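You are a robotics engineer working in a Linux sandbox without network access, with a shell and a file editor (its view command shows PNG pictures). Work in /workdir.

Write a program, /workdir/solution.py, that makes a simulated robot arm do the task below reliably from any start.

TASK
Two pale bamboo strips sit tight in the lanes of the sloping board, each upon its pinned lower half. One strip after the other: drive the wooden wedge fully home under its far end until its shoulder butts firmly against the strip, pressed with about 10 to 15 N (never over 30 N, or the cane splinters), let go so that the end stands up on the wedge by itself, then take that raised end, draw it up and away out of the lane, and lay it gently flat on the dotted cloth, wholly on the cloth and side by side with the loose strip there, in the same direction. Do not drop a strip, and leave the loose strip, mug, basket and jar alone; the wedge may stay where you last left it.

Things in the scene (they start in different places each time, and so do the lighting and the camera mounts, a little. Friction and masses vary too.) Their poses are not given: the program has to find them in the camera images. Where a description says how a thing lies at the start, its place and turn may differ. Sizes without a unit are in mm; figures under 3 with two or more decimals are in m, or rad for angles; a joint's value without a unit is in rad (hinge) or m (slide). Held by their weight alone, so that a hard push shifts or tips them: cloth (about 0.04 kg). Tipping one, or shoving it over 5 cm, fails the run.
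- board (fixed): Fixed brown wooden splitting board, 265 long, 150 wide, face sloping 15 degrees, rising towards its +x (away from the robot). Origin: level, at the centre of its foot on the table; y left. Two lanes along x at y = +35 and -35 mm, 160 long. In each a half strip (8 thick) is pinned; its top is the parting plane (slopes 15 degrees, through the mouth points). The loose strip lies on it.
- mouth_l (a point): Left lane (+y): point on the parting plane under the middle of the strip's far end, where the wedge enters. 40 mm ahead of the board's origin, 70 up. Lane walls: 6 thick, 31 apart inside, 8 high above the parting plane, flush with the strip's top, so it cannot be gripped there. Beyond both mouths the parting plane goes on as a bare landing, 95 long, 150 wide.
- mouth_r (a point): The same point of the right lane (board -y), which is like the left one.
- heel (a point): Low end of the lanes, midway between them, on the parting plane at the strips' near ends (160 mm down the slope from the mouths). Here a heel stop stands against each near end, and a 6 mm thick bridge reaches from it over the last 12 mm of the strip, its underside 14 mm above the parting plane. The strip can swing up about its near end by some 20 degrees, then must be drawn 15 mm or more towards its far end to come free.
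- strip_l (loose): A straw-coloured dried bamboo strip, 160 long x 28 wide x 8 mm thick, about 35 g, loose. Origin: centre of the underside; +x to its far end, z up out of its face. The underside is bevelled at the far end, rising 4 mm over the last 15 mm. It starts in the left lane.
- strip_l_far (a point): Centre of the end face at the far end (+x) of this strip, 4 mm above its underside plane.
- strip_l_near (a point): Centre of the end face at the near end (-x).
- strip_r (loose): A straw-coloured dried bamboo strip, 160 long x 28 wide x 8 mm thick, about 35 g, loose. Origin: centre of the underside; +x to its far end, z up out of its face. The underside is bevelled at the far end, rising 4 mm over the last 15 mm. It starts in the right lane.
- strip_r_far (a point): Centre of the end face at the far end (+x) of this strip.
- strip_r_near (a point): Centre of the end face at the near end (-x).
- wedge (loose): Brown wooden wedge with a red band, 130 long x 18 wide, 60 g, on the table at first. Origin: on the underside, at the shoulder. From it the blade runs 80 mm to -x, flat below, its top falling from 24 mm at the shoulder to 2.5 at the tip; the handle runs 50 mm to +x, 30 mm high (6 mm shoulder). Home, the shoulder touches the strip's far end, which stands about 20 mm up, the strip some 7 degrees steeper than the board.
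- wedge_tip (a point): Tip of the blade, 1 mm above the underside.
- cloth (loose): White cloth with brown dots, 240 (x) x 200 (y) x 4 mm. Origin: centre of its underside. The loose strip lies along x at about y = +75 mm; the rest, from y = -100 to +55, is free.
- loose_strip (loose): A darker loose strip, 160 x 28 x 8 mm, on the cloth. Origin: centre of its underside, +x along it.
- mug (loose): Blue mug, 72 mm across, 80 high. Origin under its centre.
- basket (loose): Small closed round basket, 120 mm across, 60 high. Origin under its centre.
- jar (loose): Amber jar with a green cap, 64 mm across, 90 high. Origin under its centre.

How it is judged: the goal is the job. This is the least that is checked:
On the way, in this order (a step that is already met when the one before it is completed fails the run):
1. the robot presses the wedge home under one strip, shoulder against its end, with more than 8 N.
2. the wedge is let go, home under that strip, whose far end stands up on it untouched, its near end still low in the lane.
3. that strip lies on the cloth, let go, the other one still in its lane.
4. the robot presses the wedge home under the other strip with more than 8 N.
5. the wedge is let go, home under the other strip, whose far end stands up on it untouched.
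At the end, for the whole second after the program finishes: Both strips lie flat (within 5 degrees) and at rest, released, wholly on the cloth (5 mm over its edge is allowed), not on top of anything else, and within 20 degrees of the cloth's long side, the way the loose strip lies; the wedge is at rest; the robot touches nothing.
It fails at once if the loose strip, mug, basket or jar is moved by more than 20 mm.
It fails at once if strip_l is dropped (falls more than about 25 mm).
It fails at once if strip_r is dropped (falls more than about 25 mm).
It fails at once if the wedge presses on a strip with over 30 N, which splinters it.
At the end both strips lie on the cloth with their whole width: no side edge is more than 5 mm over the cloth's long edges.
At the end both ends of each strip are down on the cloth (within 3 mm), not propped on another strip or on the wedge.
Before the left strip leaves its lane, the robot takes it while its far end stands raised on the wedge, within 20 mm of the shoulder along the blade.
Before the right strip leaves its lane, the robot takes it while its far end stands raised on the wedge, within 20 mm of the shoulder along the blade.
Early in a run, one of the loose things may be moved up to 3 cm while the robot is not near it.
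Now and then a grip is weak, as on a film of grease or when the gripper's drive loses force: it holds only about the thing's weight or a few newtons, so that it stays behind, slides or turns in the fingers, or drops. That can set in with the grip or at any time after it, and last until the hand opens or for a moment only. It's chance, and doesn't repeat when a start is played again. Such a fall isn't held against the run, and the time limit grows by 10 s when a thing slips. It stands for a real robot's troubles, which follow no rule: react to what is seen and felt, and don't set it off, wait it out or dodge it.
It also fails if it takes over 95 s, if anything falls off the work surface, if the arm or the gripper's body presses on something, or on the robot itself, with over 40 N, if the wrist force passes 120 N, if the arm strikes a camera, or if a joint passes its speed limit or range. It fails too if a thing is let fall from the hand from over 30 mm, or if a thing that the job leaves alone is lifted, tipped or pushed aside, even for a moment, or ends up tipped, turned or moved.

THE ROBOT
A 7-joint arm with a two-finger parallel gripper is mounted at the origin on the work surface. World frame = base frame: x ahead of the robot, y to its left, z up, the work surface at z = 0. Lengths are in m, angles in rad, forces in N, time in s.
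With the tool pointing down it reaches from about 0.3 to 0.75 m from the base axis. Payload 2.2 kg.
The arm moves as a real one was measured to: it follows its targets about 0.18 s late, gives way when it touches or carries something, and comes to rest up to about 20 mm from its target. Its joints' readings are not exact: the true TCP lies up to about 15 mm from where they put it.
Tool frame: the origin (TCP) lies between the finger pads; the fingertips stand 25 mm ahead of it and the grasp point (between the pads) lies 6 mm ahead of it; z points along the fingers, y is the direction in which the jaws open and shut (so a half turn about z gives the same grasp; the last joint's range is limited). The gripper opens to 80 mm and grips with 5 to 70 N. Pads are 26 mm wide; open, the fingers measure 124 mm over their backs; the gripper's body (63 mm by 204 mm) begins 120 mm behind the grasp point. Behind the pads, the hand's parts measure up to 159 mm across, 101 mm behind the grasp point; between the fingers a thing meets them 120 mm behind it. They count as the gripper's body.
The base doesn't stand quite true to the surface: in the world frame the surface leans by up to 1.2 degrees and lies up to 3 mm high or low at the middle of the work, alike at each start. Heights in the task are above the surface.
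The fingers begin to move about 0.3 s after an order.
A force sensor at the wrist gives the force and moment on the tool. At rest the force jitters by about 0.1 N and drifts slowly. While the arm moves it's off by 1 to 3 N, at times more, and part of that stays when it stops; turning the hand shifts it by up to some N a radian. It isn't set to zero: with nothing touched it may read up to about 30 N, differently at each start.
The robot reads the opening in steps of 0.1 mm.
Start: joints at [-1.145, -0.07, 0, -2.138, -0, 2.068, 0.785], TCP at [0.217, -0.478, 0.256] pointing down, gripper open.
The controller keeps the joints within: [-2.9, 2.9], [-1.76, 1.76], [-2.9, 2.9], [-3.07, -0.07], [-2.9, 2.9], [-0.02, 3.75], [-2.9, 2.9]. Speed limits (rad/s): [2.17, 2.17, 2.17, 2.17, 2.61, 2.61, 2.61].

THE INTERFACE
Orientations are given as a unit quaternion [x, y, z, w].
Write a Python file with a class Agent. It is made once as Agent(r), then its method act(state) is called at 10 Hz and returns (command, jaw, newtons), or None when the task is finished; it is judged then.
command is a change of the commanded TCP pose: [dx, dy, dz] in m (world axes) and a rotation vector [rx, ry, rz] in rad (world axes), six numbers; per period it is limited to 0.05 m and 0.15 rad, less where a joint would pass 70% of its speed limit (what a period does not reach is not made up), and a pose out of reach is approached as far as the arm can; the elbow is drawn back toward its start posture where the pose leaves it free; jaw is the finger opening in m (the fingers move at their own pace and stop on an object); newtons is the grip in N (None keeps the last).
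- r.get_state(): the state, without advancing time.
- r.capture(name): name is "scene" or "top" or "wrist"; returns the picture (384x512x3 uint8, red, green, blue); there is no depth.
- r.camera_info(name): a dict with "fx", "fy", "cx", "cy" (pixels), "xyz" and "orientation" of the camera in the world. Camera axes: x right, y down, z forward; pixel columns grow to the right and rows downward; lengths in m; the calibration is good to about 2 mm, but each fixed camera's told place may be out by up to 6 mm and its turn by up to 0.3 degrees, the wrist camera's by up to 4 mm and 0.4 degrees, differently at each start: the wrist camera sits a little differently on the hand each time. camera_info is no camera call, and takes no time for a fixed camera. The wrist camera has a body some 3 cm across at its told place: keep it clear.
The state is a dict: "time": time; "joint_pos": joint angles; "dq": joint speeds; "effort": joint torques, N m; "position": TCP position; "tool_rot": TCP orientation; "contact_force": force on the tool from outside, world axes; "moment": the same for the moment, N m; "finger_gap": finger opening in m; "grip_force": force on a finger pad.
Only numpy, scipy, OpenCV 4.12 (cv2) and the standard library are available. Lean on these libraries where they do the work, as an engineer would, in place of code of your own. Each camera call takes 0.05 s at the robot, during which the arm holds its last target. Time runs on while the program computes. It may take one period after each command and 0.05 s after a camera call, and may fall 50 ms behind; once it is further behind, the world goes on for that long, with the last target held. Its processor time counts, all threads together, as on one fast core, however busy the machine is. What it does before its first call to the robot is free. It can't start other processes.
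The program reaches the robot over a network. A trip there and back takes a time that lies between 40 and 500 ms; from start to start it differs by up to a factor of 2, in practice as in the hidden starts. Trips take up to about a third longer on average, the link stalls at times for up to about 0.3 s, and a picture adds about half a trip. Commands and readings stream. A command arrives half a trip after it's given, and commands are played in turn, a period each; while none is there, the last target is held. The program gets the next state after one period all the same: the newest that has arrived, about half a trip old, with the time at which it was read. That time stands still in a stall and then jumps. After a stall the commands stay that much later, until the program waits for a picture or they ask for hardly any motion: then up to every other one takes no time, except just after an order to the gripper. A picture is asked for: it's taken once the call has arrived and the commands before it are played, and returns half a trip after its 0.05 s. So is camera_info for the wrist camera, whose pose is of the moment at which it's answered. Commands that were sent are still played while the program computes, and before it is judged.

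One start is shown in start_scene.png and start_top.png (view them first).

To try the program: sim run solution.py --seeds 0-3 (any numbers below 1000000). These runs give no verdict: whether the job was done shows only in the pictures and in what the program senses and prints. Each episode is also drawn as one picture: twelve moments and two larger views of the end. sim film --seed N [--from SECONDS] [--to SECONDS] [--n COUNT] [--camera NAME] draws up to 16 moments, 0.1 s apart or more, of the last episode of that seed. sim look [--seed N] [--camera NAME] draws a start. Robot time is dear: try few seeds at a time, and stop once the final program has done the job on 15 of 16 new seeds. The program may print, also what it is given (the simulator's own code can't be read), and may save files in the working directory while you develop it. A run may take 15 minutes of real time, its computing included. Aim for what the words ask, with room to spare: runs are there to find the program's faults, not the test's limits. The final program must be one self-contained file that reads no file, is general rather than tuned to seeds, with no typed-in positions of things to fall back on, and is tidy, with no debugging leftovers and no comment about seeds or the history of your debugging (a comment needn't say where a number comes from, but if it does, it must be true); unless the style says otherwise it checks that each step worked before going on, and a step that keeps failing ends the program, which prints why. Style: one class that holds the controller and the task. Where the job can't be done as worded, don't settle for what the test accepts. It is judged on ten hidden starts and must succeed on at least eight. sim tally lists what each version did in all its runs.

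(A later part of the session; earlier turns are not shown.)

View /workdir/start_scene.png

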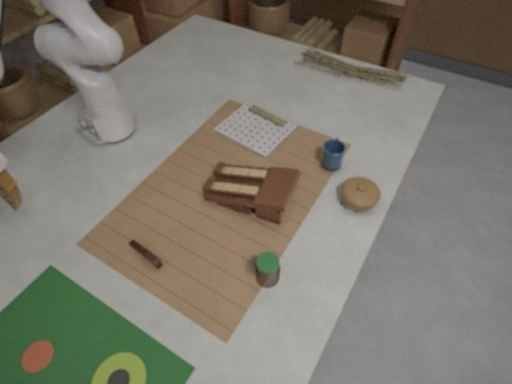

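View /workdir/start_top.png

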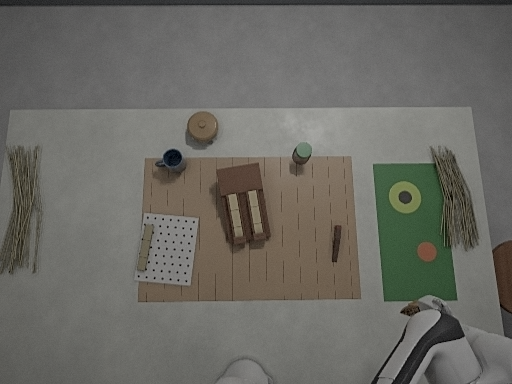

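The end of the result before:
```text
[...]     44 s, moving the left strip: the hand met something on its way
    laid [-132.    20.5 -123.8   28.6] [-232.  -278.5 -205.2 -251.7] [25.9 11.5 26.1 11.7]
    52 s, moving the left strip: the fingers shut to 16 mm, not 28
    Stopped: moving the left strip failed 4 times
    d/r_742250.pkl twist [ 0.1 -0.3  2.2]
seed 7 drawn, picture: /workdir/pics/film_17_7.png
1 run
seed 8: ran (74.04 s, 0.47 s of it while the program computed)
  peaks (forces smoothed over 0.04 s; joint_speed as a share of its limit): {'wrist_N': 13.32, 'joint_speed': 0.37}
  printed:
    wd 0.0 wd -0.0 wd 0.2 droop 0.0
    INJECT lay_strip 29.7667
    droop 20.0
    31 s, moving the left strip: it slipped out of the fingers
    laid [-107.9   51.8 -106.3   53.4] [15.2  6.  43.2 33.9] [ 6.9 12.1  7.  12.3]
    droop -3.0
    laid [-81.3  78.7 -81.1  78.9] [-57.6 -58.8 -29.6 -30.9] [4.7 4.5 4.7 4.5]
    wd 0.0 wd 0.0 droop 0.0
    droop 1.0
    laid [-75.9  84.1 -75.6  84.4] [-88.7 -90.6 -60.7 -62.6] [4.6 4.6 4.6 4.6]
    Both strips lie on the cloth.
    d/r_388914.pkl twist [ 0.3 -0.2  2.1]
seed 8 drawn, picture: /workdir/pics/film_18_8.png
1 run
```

```bash
cd /workdir; python3 show.py 188048 l 86.5 96 | awk 'NR%2'; python3 show.py 742250 p 9 10 11 12 13 14; cp m.png m2.png; python3 show.py 188048 p $(seq 9 27)
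```

View /workdir/m.png

View /workdir/m2.png

```text
86.6 draw_strip/move            [-19.2 -34.3  24.6] [ 0.6  0.4  8.2  0.2  2.3 -0.1] [-0.7  0.4  0.2] 44.0 0
86.8 settle/wait                [-19.9 -34.8  18.1] [-0.9  0.0  1.6  0.1  0.6 -0.1] [ 0.1  0.0  1.1] 44.0 0
87.0 draw_strip/settle          [-20.6 -35.0  16.1] [-1.7 -0.2 -0.5 -0.0  0.1 -0.1] [-0.5 -0.0  0.6] 44.0 0
87.2 draw_strip/close_on        [-20.1 -35.1  16.3] [-1.3 -0.3 -0.3 -0.0  0.0 -0.1] [-0.1  0.1  0.8] 44.0 0
87.4 draw_strip/close_on        [-19.8 -35.1  16.4] [-1.0 -0.3 -0.1 -0.1 -0.0 -0.1] [ 0.0  0.1  0.6] 44.0 0
87.6 draw_strip/close_on        [-19.6 -34.7  16.5] [-0.8  0.1 -0.1 -0.0 -0.0 -0.0] [ 0.3 -0.4  0.7] 36.3 0
87.8 draw_strip/move            [-19.5 -34.2  16.5] [-0.6  0.6 -0.4 -0.0  0.1  0.0] [ 0.0 -0.0  0.8] 25.4 30
88.0 draw_strip/move            [-19.5 -34.2  16.5] [ 0.4  0.6 -2.6 -0.0  1.1 -0.0] [ 0.0 -0.1  0.7] 27.7 1
88.2 draw_strip/move            [-18.0 -34.3  17.2] [ 3.3  0.5 -5.7  0.0  2.4  0.0] [ 0.2  0.3  0.2] 27.8 1
88.4 draw_strip/move            [-14.5 -34.3  18.9] [ 4.2  0.4 -7.8  0.2  2.5  0.0] [-0.0  0.2  0.5] 27.8 1
88.6 draw_strip/move            [-14.3 -34.5  21.5] [-7.1  0.2 -7.7  0.3  0.8  0.0] [-0.7  0.0  0.5] 27.8 1
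88.8 draw_strip/move            [-11.7 -34.5  24.0] [-12.8   0.2  -6.9   0.2   0.3   0.1] [-0.5  0.1  0.5] 27.7 1
89.0 move_strip/let_go          [ -4.8 -34.0  27.9] [ 0.0  0.0  0.0 -0.0  0.0  0.0] [-0.6 -0.5  0.2] 19.6 30
89.2 move_strip/let_go          [  1.6 -36.6  32.1] [ 6.3 -2.5  4.2 -0.1 -0.0 -0.0] [ 0.9 -1.2  1.3] 0.4 0
89.4 move_strip/let_go          [ -0.7 -34.3  30.6] [ 4.1 -0.3  2.7  0.0  0.2  0.1] [ 0.3 -0.3  1.2] 0.8 0
89.6 move_strip/let_go          [ -1.1 -33.8  30.3] [ 3.8  0.2  2.5  0.1  0.2  0.1] [ 0.4 -0.4  1.2] 17.8 0
89.8 look_at_lane/move          [ -1.7 -34.4  30.1] [ 3.7 -0.4  1.7  0.1 -0.3  0.1] [ 0.1 -0.3  1.3] 37.7 0
90.0 look_at_lane/move          [ -2.2 -34.0  29.7] [ 5.9  0.2 -2.1  0.2 -3.4  0.2] [-0.0  0.1  0.5] 43.9 0
90.2 look_at_lane/move          [ -4.7 -33.4  28.5] [ 7.4  1.1 -7.9  0.3 -7.1  0.3] [-0.2 -0.7  0.4] 44.4 0
90.4 look_at_lane/move          [-10.4 -32.3  28.6] [  5.7   2.5 -11.1   0.5  -7.5   0.4] [ 0.3 -0.2  0.2] 55.4 0
90.6 settle/wait                [-15.0 -31.7  33.7] [ 3.2  3.0 -6.3  0.7 -4.1  0.4] [ 0.0 -0.1  0.4] 56.0 0
90.8 settle/wait                [-16.8 -32.1  40.2] [ 2.8  2.6  0.2  0.6 -1.0  0.3] [ 0.8 -0.1  0.9] 56.0 0
91.2 draw_strip/move            [-17.4 -32.9  42.1] [ 2.6  1.7  2.0  0.2 -0.1  0.3] [ 0.3 -0.2  0.7] 56.0 0
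91.5 draw_strip/move            [-17.4 -33.3  42.1] [ 2.2  1.1  2.3  0.1  0.8  0.1] [ 0.0 -0.1  0.8] 56.0 0
91.7 draw_strip/move            [-18.0 -33.8  40.7] [ 0.8  0.3  1.7  0.0  2.1 -0.1] [ 0.3 -0.3  0.3] 55.3 0
91.9 draw_strip/move            [-19.5 -34.7  37.3] [-1.9 -1.1 -0.9 -0.2  3.3 -0.5] [ 0.1 -0.7  0.3] 44.6 0
92.1 draw_strip/move            [-18.5 -36.2  34.4] [-2.6 -3.2 -2.9 -0.2  4.0 -0.9] [-0.1  0.0  0.6] 44.0 0
92.3 draw_strip/move            [-16.7 -36.4  33.9] [-2.5 -4.0 -2.4 -0.2  4.7 -1.0] [ 0.1 -0.0  1.2] 44.0 0
92.5 draw_strip/move            [-12.8 -34.3  34.5] [-0.6 -2.6 -1.0  0.0  4.3 -0.8] [-0.4  0.4  0.9] 44.0 0
92.7 draw_strip/move            [-10.2 -32.7  34.3] [ 0.2 -1.5 -0.7  0.1  3.9 -0.7] [-0.2  0.2  0.2] 44.0 0
92.9 draw_strip/move            [ -8.7 -31.7  34.2] [ 0.3 -0.9 -0.4  0.2  3.1 -0.6] [ 0.2 -0.2  0.2] 44.0 0
93.1 draw_strip/move            [ -7.8 -30.9  34.8] [ 0.2 -0.2  0.2  0.2  1.6 -0.3] [ 0.3 -0.1  0.6] 44.0 0
93.2 settle/wait                [ -7.8 -30.7  35.0] [-0.2 -0.0  0.3  0.1  0.9 -0.2] [-0.3  0.0  0.6] 44.0 0
93.5 draw_strip/settle          [ -8.3 -30.5  35.4] [-1.0  0.2  0.6  0.0  0.0 -0.0] [ 0.0  0.1  0.8] 44.0 0
93.7 draw_strip/close_on        [ -8.4 -30.4  35.4] [-1.2  0.3  0.6 -0.0 -0.0 -0.0] [ 0.1  0.1  0.7] 44.0 0
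93.9 draw_strip/close_on        [ -8.4 -30.5  35.4] [-1.1  0.2  0.6 -0.0 -0.0 -0.0] [ 0.1 -0.1  0.8] 44.0 0
94.1 draw_strip/close_on        [ -8.4 -30.5  35.4] [-1.1  0.2  0.6 -0.0 -0.0 -0.0] [ 0.0  0.0  0.8] 44.0 0
94.3 draw_strip/close_on        [ -8.4 -30.5  35.4] [-1.1  0.2  0.6 -0.0 -0.0 -0.0] [-0.0 -0.2  0.7] 35.5 0
94.5 move_strip/let_go          [ -8.3 -30.2  35.5] [ 0.0  0.0  0.0 -0.0  0.0 -0.0] [ 0.2 -0.0  0.7] 15.8 0
94.7 move_strip/let_go          [ -8.1 -29.9  35.5] [ 0.1  0.3  0.0 -0.1  0.0  0.2] [ 0.2  0.0  0.6] 0.9 0
94.9 move_strip/let_go          [ -8.0 -29.6  35.5] [ 0.2  0.6  0.1 -0.1  0.0  0.4] [ 0.2 -0.4  0.5] 0.4 0
95.1 move_strip/let_go          [ -8.1 -30.1  35.6] [ 0.2  0.1  0.1 -0.1 -0.0  0.4] [-0.0 -0.3  0.6] 1.6 0
95.3 move_strip/let_go          [ -8.1 -30.3  35.6] [ 0.2 -0.1  0.1 -0.1 -0.0  0.4] [ 0.1 -0.0  0.7] 19.5 0
95.5 look_at_lane/move          [ -8.1 -30.4  35.6] [ 0.3 -0.0 -0.0 -0.1 -0.4  0.4] [ 0.1 -0.2  0.6] 37.7 0
95.7 look_at_lane/move          [ -8.0 -30.4  35.6] [ 1.3  0.8 -1.0 -0.0 -3.3  0.6] [-0.0 -0.1  0.7] 43.9 0
95.9 look_at_lane/move          [ -8.0 -30.4  35.7] [ 2.8  2.1 -2.5  0.1 -7.7  0.9] [ 0.1 -0.4  0.6] 44.0 0
9 23.8 see_board 0.79 [590.2 -51.1  77.4] [ -5.8 -14.9  -0.4]
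9 23.8 see_strip_in_lane 0.84 [440.0  -0.8  36.3] [ -6.0 -21.4  -0.3]
9 23.8 see_strip_in_lane 0.84 [440.0  -0.7  36.3] [ -6.0 -21.4  -0.3]
9 23.8 see_strip_in_lane 0.88 [439.8  -0.9  36.3] [ -5.7 -24.0  -0.4]
9 23.8 see_strip_in_lane 0.99 [444.8  -1.4  37.4] [ -5.7 -25.0  -0.4]
11 31.5 see_lying_strip 0.57 [ 611.1   10.2   94.9] [ -9.0 -10.5   0.0]
12 33.1 see_lying_strip 0.38 [ 605.4    7.4  100.6] [ -6.9 -11.4  -0.4]
13 38.9 see_board 0.81 [590.3 -51.0  77.2] [ -5.8 -14.8  -0.4]
13 38.9 see_strip_in_lane 0.85 [439.8  -0.8  36.2] [ -5.6 -11.6  -0.4]
13 38.9 see_strip_in_lane 0.84 [439.8  -0.9  36.2] [ -5.6 -10.3  -0.4]
13 38.9 see_strip_in_lane 0.85 [439.8  -1.0  36.2] [-5.5 -9.3 -0.4]
13 38.9 see_strip_in_lane 0.50 [442.9  -1.5  36.4] [ -6.2 -23.3  -0.1]
13 38.9 see_strip_in_lane 0.47 [449.0  -2.1  38.1] [ -6.2 -22.3  -0.2]
13 38.9 see_strip_in_lane 0.84 [454.7  -2.3  39.5] [ -5.6 -11.1  -0.4]
13 38.9 see_strip_in_lane 0.44 [462.1  -3.0  41.9] [ -4.7 -21.8  -0.8]
13 38.9 see_strip_in_lane 0.44 [467.9  -3.5  43.4] [ -4.6 -22.6  -0.8]
13 38.9 see_strip_in_lane 0.44 [476.6  -4.3  46.5] [ -4.7 -21.3  -0.8]
13 38.9 see_strip_in_lane 0.53 [483.4  -4.9  48.6] [ -4.6 -22.0  -0.8]
13 38.9 see_strip_in_lane 0.49 [484.9  -5.1  47.8] [ -4.3 -26.3  -1.0]
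14 40.6 see_lying_strip 0.69 [ 612.4   38.3   11.7] [-2.6  1.4  0.3]
9 27.4 see_board 0.99 [664.2 -70.3  76.3] [ -2.7 -14.9   0.0]
9 27.4 see_strip_in_lane 1.00 [511.4 -28.3  35.4] [ -2.6 -21.9  -0.0]
11 35.6 see_lying_strip 0.68 [ 543.3  227.7   15.2] [ 4.9 13.8 -0.5]
12 37.6 see_lying_strip 0.76 [ 543.7  224.2   17.3] [ 6.9  7.1 -0.0]
13 44.7 see_lying_strip 0.67 [ 545.7  220.7   11.2] [ 5.9  5.1  0.0]
14 46.5 see_lying_strip 0.83 [ 542.3  222.9   18.3] [ 6.3  5.3  0.0]
15 53.5 see_lying_strip 0.62 [ 545.8  218.3   11.6] [ 5.4  4.8 -0.1]
16 55.3 see_lying_strip 0.80 [ 542.6  220.8   19.3] [ 5.9  3.7 -0.0]
17 61.5 see_cloth 0.68 [ 412.0  313.9    8.1] [-1.9 -0.3 -0.0]
18 66.1 see_lying_strip 0.81 [ 490.9  266.4   13.2] [-1.8  0.2 -0.0]
19 68.8 see_board 0.99 [664.4 -71.5  76.2] [ -2.8 -14.8   0.1]
19 68.8 see_wedge 0.82 [667.0 -37.6  77.0] [ -3.0 -15.0   0.1]
22 85.7 see_board 0.99 [663.5 -71.8  75.6] [ -2.7 -14.6  -0.0]
22 85.7 see_strip_in_lane 0.97 [507.2 -98.7  35.4] [ -2.9 -21.6   0.2]
23 91.2 see_board 0.98 [663.7 -72.0  75.5] [ -2.9 -14.5   0.2]
23 91.2 see_strip_in_lane 0.55 [507.3 -98.3  35.5] [ -2.4 -19.2   0.1]
23 91.2 see_strip_in_lane 0.54 [507.2 -98.2  35.5] [ -2.5 -19.0   0.1]
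23 91.2 see_strip_in_lane 0.55 [507.2 -98.1  35.5] [ -2.6 -18.7   0.1]
23 91.2 see_strip_in_lane 0.80 [517.4 -99.5  39.1] [ -0.9 -27.2  -0.7]
23 91.2 see_strip_in_lane 0.86 [521.6 -99.5  39.9] [ -1.1 -29.9  -0.6]
23 91.2 see_strip_in_lane 0.84 [527.4 -99.4  41.4] [ -1.3 -30.6  -0.5]
23 91.2 see_strip_in_lane 0.78 [536.3 -99.3  44.4] [ -1.5 -31.0  -0.4]
23 91.2 see_strip_in_lane 0.72 [536.1 -99.2  42.9] [ -1.6 -32.4  -0.4]
23 91.2 see_strip_in_lane 0.74 [542.2 -99.2  44.6] [ -1.7 -33.4  -0.4]
23 91.2 see_strip_in_lane 0.65 [548.0 -99.1  46.0] [ -1.9 -34.0  -0.3]
23 91.2 see_strip_in_lane 0.46 [557.6 -99.6  49.7] [ -2.3 -30.8  -0.1]
24 97.3 see_board 0.99 [663.4 -72.3  75.4] [ -3.0 -14.4   0.2]
24 97.3 see_strip_in_lane 0.59 [506.9 -98.2  35.5] [ -2.7 -18.8   0.2]
24 97.3 see_strip_in_lane 0.59 [506.9 -98.1  35.5] [ -2.8 -17.8   0.3]
24 97.3 see_strip_in_lane 0.59 [506.9 -98.1  35.4] [ -2.9 -17.7   0.3]
24 97.3 see_strip_in_lane 0.80 [518.0 -99.7  39.5] [ -1.0 -27.1  -0.6]
24 97.3 see_strip_in_lane 0.88 [522.9 -99.6  40.6] [ -1.4 -30.5  -0.5]
24 97.3 see_strip_in_lane 0.96 [528.2 -99.5  41.8] [ -1.6 -31.8  -0.4]
Traceback (most recent call last):
  File "/workdir/show.py", line 9, in <module>
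    im=cv2.resize(D['pics'][i][0][...,::-1],None,fx=sc,fy=sc)
                  ~~~~~~~~~^^^
IndexError: list index out of range
```

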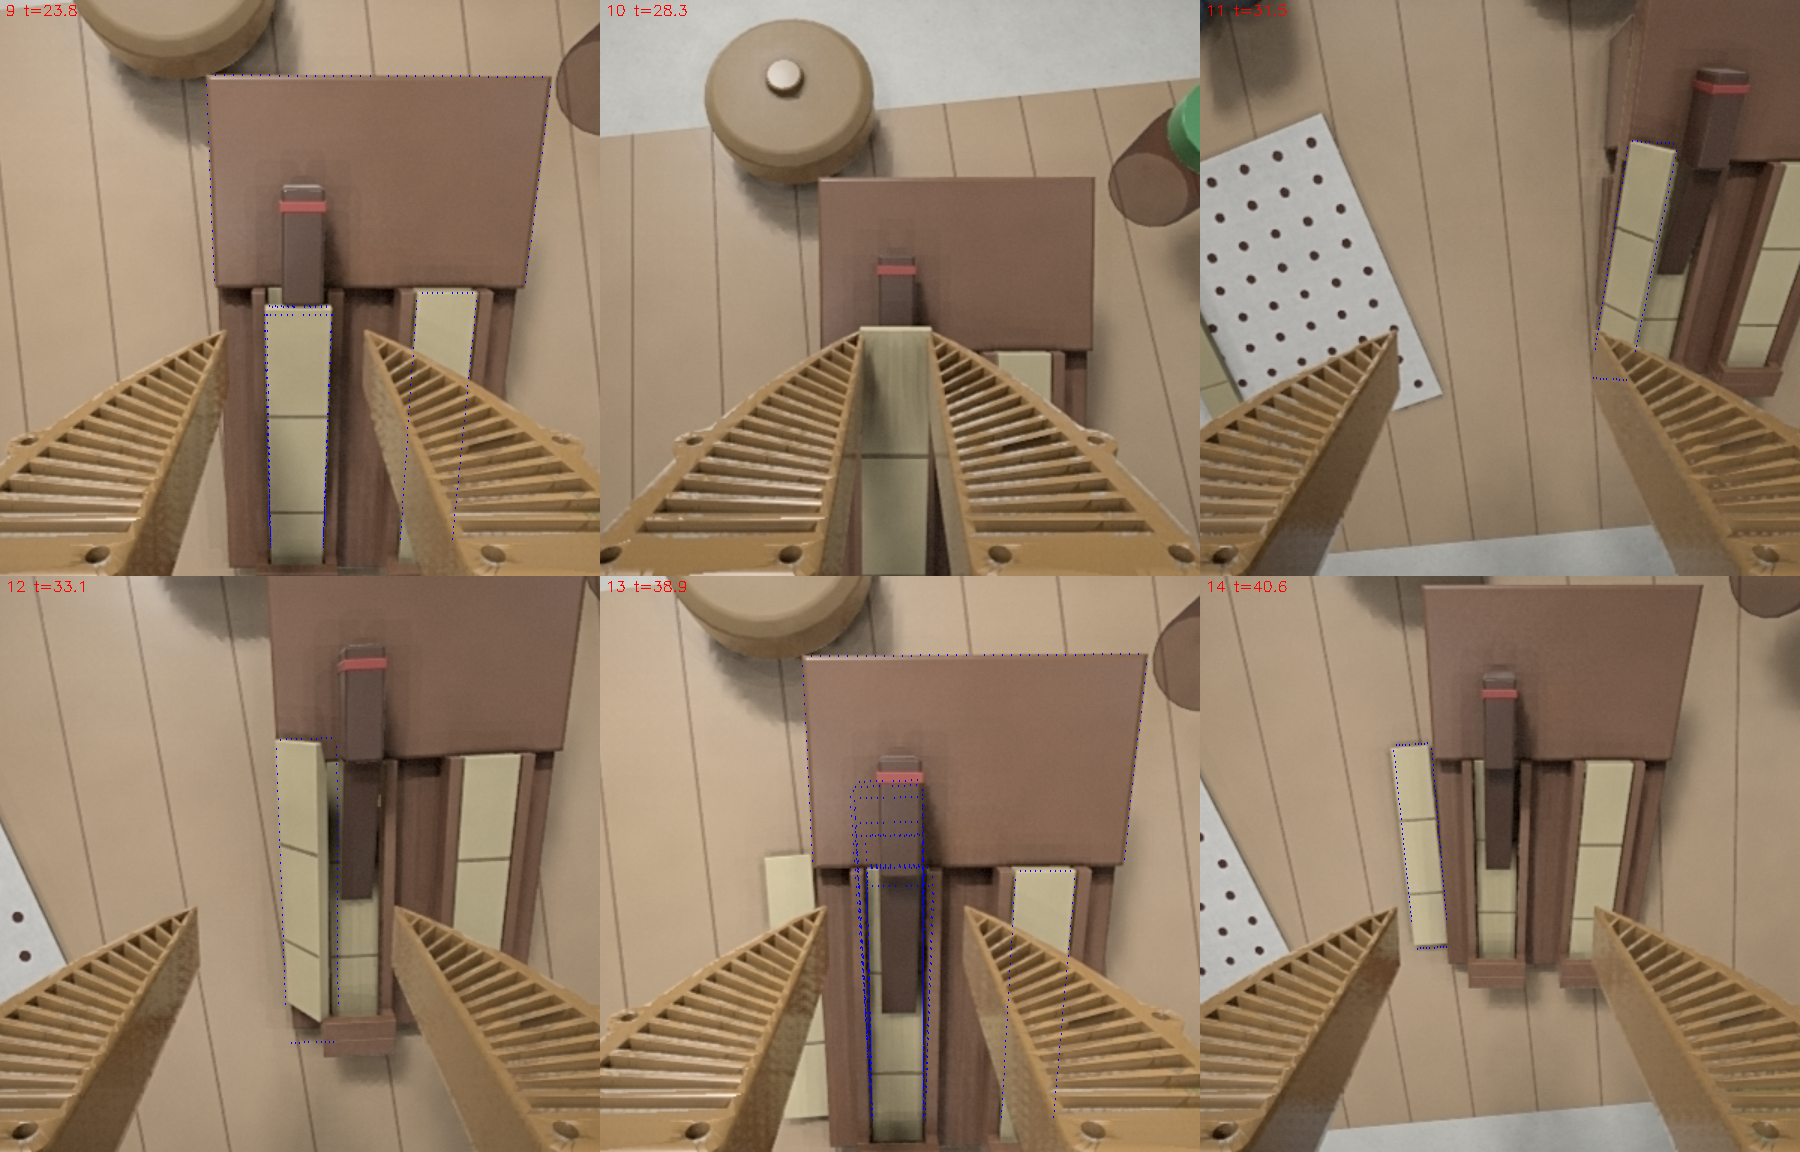

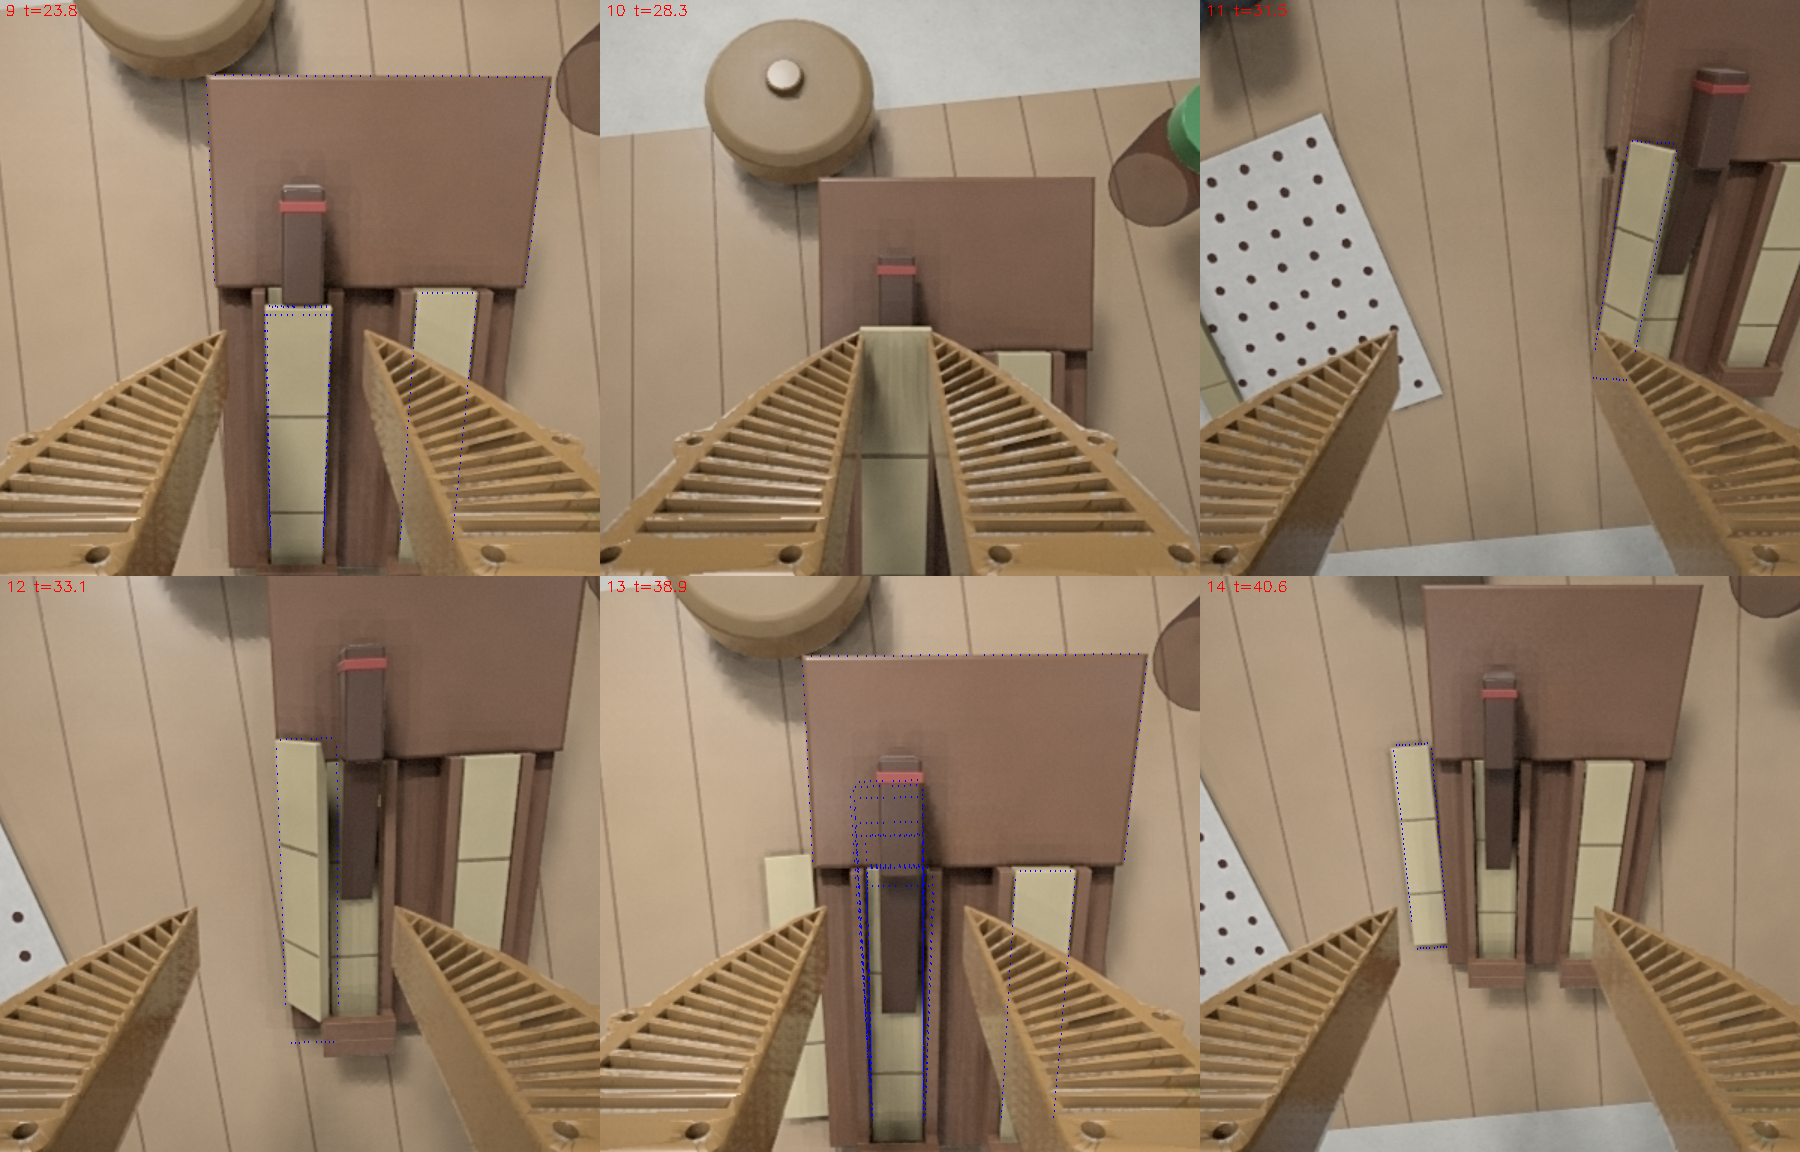

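```bash
cd /workdir; python3 show.py 188048 p 12 17 18 22 23 24 >/dev/null; python3 show.py 188048 l | cut -c1-32 | paste - - - - | head -12; python3 show.py 188048 l 70 86 | awk 'NR%3==0'
```

View /workdir/m.png

```text
0.0 travel/move                [	2.3 travel/move                [	2.6 settle/wait                [	3.1 measure_board/settle       [
4.6 travel/move                [	4.9 settle/wait                [	5.2 measure_board/settle       [	6.6 travel/move                [
6.9 settle/wait                [	7.0 take_wedge/settle          [	7.8 take_wedge/move            [	8.1 settle/wait                [
8.4 take_wedge/settle          [	9.3 take_wedge/move            [	9.6 settle/wait                [	9.7 take_wedge/settle          [
10.5 take_wedge/close_on        	11.3 bring_wedge/move           	11.5 bring_wedge/wait           	13.2 travel/move                
13.4 bring_wedge/wait           	13.8 bring_wedge/move           	14.1 settle/wait                	14.9 bring_wedge/settle         
16.3 bring_wedge/touch_down     	25.1 raise_strip/drive_wedge    	25.2 drive_wedge/wait           	25.9 raise_strip/let_go         
26.6 look_at_lane/move          	26.9 settle/wait                	27.1 look_at_lane/settle        	28.3 draw_strip/move            
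28.6 settle/wait                	28.7 draw_strip/settle          	29.4 draw_strip/close_on        	31.2 draw_strip/move            
31.5 draw_strip/wait            	33.3 travel/move                	34.1 move_strip/let_go          	34.8 travel/move                
35.1 settle/wait                	35.3 look_around/settle         	36.6 travel/move                	36.9 settle/wait                
37.2 find_strip/settle          	38.8 pick_up_strip/move         	39.1 settle/wait                	39.2 pick_up_strip/settle       
70.2 take_wedge/settle          [ 20.7  33.2   8.9] [-2.5 -0.6 -0.8 -0.1  0.2  0.2] [ 0.7 -0.1  0.5] 44.0 0
70.5 take_wedge/close_on        [ 22.3  34.3   9.2] [-0.9  0.5 -0.4 -0.1  0.1  0.3] [-0.2  0.0 -0.1] 44.0 0
70.8 take_wedge/close_on        [ 23.2  35.2   9.6] [-0.0  1.3  0.0 -0.1  0.0  0.1] [-0.6  0.1 -0.0] 36.3 0
71.3 bring_wedge/move           [ 23.7  34.4   9.8] [ 0.4  0.5 -2.8  0.1 -0.0 -0.0] [-3.2  0.6  4.8] 15.6 60
71.6 bring_wedge/move           [ 23.9  34.1  10.1] [  0.7   0.1 -24.6   0.1  -0.1  -0.1] [-0.5  0.2 -1.4] 15.6 60
71.9 bring_wedge/move           [ 26.5  33.4  26.1] [ -5.5   6.3 -11.8  -0.1   0.2   0.0] [-0.4  0.2 -1.3] 15.6 60
72.2 bring_wedge/move           [ 29.5  31.5  37.2] [-37.5  31.2  -1.8   0.1   1.3  -0.2] [-1.3  1.1 -1.3] 15.6 60
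72.5 bring_wedge/move           [ 52.9   5.3  42.0] [-53.4  35.4   1.7  -0.4   1.7  -0.3] [-0.5  0.6 -0.8] 15.6 60
72.8 bring_wedge/move           [ 91.6 -26.6  43.2] [-20.8   8.6  17.7  -0.5   0.8  -0.2] [ 0.1 -0.2 -0.7] 15.6 60
73.1 settle/wait                [108.3 -39.6  28.0] [-4.3 -4.4  2.5 -0.5  0.4 -0.2] [ 0.3  0.6 -1.8] 15.6 60
73.6 bring_wedge/touch_down     [110.8 -36.7  22.4] [-1.8 -1.6 -1.6 -0.4  0.2 -0.0] [ 0.0  0.0  0.0] 15.6 60
73.9 bring_wedge/touch_down     [110.9 -36.1  22.2] [-1.8 -0.9  2.7 -0.4  0.2  0.0] [ 0.1  0.0  0.3] 15.6 60
74.2 bring_wedge/touch_down     [110.1 -33.8  17.4] [-2.6  1.2  2.4 -0.2  0.3  0.1] [-0.2 -0.1  0.3] 15.6 60
74.5 raise_strip/drive_wedge    [110.6 -33.8  13.2] [ 1.9  1.2 -0.1 -0.0  0.3  0.0] [-1.9  0.6  3.8] 15.6 60
74.8 raise_strip/drive_wedge    [110.5 -33.9  12.6] [ 7.8  1.1 -0.6  0.0  0.1  0.1] [-0.3  0.9  5.1] 15.6 60
75.1 raise_strip/drive_wedge    [110.3 -33.9  13.6] [13.3  1.0  0.3  0.1 -0.6  0.1] [ 1.1  1.2  4.7] 15.6 60
75.4 raise_strip/drive_wedge    [108.1 -35.3  14.7] [19.9 -0.3  1.4  0.0 -1.0  0.1] [ 1.6  0.4  3.6] 15.6 60
75.7 raise_strip/drive_wedge    [100.4 -38.8  13.8] [26.9 -3.8  1.9  0.0 -1.2 -0.1] [ 1.4  0.1  3.2] 15.6 60
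76.0 raise_strip/drive_wedge    [ 86.4 -38.0  12.0] [27.8 -3.1  1.5  0.2 -1.0 -0.2] [ 1.4  0.1  2.2] 15.6 60
76.3 raise_strip/drive_wedge    [ 70.9 -35.4  10.1] [27.3 -0.5  1.2  0.3 -0.8 -0.0] [ 1.7 -0.4  3.0] 15.6 60
76.6 raise_strip/drive_wedge    [ 58.0 -34.3   9.8] [29.4  0.6  0.9  0.1 -0.8  0.2] [ 2.0 -0.1  3.6] 15.6 60
76.9 raise_strip/drive_wedge    [ 44.3 -33.8  10.0] [23.7  1.3  1.2 -0.1 -1.0  0.1] [ 1.9 -0.4  3.6] 15.6 60
77.2 raise_strip/drive_wedge    [ 30.8 -34.9   9.6] [11.7  0.2  0.8 -0.0 -0.5 -0.1] [ 1.3 -0.5  2.5] 15.6 60
77.5 raise_strip/drive_wedge    [ 28.1 -34.9   9.6] [ 9.1  0.1  0.7 -0.0 -0.3 -0.1] [ 2.0 -0.5  3.2] 15.6 60
77.8 raise_strip/drive_wedge    [ 28.0 -34.9   9.5] [ 8.9  0.1  0.7 -0.0 -0.3 -0.2] [ 2.7 -0.0  4.0] 15.6 60
78.1 raise_strip/drive_wedge    [ 27.2 -35.0   9.5] [ 8.2  0.0  0.6 -0.0 -0.2 -0.2] [ 3.2 -0.2  4.6] 15.6 60
78.4 raise_strip/drive_wedge    [ 25.4 -35.2   9.4] [ 6.5 -0.2  0.6  0.0  0.0 -0.2] [ 3.1 -0.1  4.3] 15.6 60
78.7 raise_strip/drive_wedge    [ 23.3 -35.5   9.4] [ 4.5 -0.5  0.6  0.0  0.3 -0.3] [ 3.1 -0.2  4.9] 15.6 60
79.0 raise_strip/drive_wedge    [ 20.6 -35.8   9.5] [ 1.9 -0.8  0.6  0.0  0.4 -0.2] [ 4.8 -0.6  3.8] 15.6 60
79.3 raise_strip/drive_wedge    [ 20.3 -35.8   9.4] [ 1.6 -0.8  0.5  0.0  0.5 -0.1] [ 6.8 -0.9  4.4] 15.6 60
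79.6 raise_strip/drive_wedge    [ 20.0 -35.8   9.3] [ 1.3 -0.8  0.4  0.0  0.5 -0.0] [ 9.5 -0.8  4.7] 15.6 60
79.9 raise_strip/drive_wedge    [ 19.9 -35.7   9.1] [ 1.0 -0.7  0.3 -0.0  0.1  0.0] [11.4 -0.7  5.4] 15.6 60
80.2 raise_strip/drive_wedge    [ 19.9 -35.6   9.1] [ 0.9 -0.6  0.3 -0.1 -0.1  0.0] [11.7 -0.7  5.3] 15.6 60
80.5 raise_strip/drive_wedge    [ 19.9 -35.6   9.1] [ 0.9 -0.6  0.3 -0.1 -0.2  0.0] [11.7 -0.8  5.3] 15.6 60
80.8 raise_strip/drive_wedge    [ 19.9 -35.6   9.1] [ 0.9 -0.6  0.3 -0.1 -0.2  0.0] [11.7 -1.1  5.3] 15.6 60
81.1 raise_strip/drive_wedge    [ 19.9 -35.6   9.1] [ 0.9 -0.6  0.3 -0.1 -0.2  0.0] [11.8 -1.2  5.3] 15.6 60
81.4 raise_strip/drive_wedge    [ 19.9 -35.6   9.1] [ 0.9 -0.5  0.3 -0.1 -0.2  0.0] [11.6 -1.2  5.2] 15.6 60
81.7 raise_strip/drive_wedge    [ 19.9 -35.6   9.1] [ 0.9 -0.5  0.3 -0.1 -0.2  0.0] [11.7 -1.4  5.2] 15.6 60
82.0 raise_strip/drive_wedge    [ 19.9 -35.6   9.1] [ 0.9 -0.5  0.3 -0.1 -0.2  0.0] [11.8 -1.5  5.2] 15.6 60
82.3 raise_strip/drive_wedge    [ 19.9 -35.5   9.1] [ 0.9 -0.5  0.3 -0.1 -0.2  0.0] [11.8 -1.7  5.1] 15.6 60
82.6 raise_strip/drive_wedge    [ 19.9 -35.5   9.1] [ 0.9 -0.5  0.3 -0.1 -0.2  0.0] [11.8 -1.7  5.1] 15.6 60
82.9 raise_strip/drive_wedge    [ 19.9 -35.5   9.1] [ 0.9 -0.5  0.3 -0.1 -0.2  0.0] [11.7 -1.8  5.2] 15.6 60
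83.2 raise_strip/drive_wedge    [ 19.9 -35.5   9.1] [ 0.9 -0.5  0.3 -0.1 -0.2  0.0] [11.8 -1.8  5.2] 15.6 60
83.5 raise_strip/drive_wedge    [ 19.9 -35.5   9.1] [ 0.9 -0.5  0.3 -0.1 -0.2  0.0] [12.1 -1.8  5.0] 15.6 60
83.8 raise_strip/let_go         [ 20.2 -35.5   9.3] [ 0.3  0.0  0.2 -0.0 -0.0  0.0] [10.4 -0.8  1.9] 15.6 60
84.1 raise_strip/let_go         [ 21.2 -35.0   9.8] [ 1.2  0.5  0.7  0.0 -0.1  0.0] [ 1.9 -0.6  0.6] 16.1 19
84.4 look_at_lane/move          [ 21.2 -35.0   9.8] [  1.2   0.5 -10.7   0.0  -0.1   0.0] [ 0.5 -0.4  0.6] 42.9 0
84.7 look_at_lane/move          [ 21.5 -34.8  13.1] [ 30.6   0.3 -22.6  -0.0  -0.6   0.1] [-0.2  0.4  0.2] 56.0 0
85.0 settle/wait                [  4.7 -37.8  29.5] [ 24.5  -2.8 -10.5  -0.1  -0.5  -0.3] [ 0.2  0.1  0.5] 56.0 0
85.3 look_at_lane/settle        [-17.0 -37.1  39.2] [ 3.0 -2.0 -0.8 -0.1 -0.0 -0.2] [-0.3  0.0  0.4] 56.0 0
85.8 draw_strip/move            [-18.9 -35.9  39.8] [ 0.8 -1.2  2.1 -0.1  0.8 -0.2] [ 0.3 -0.4  0.8] 56.0 0
```

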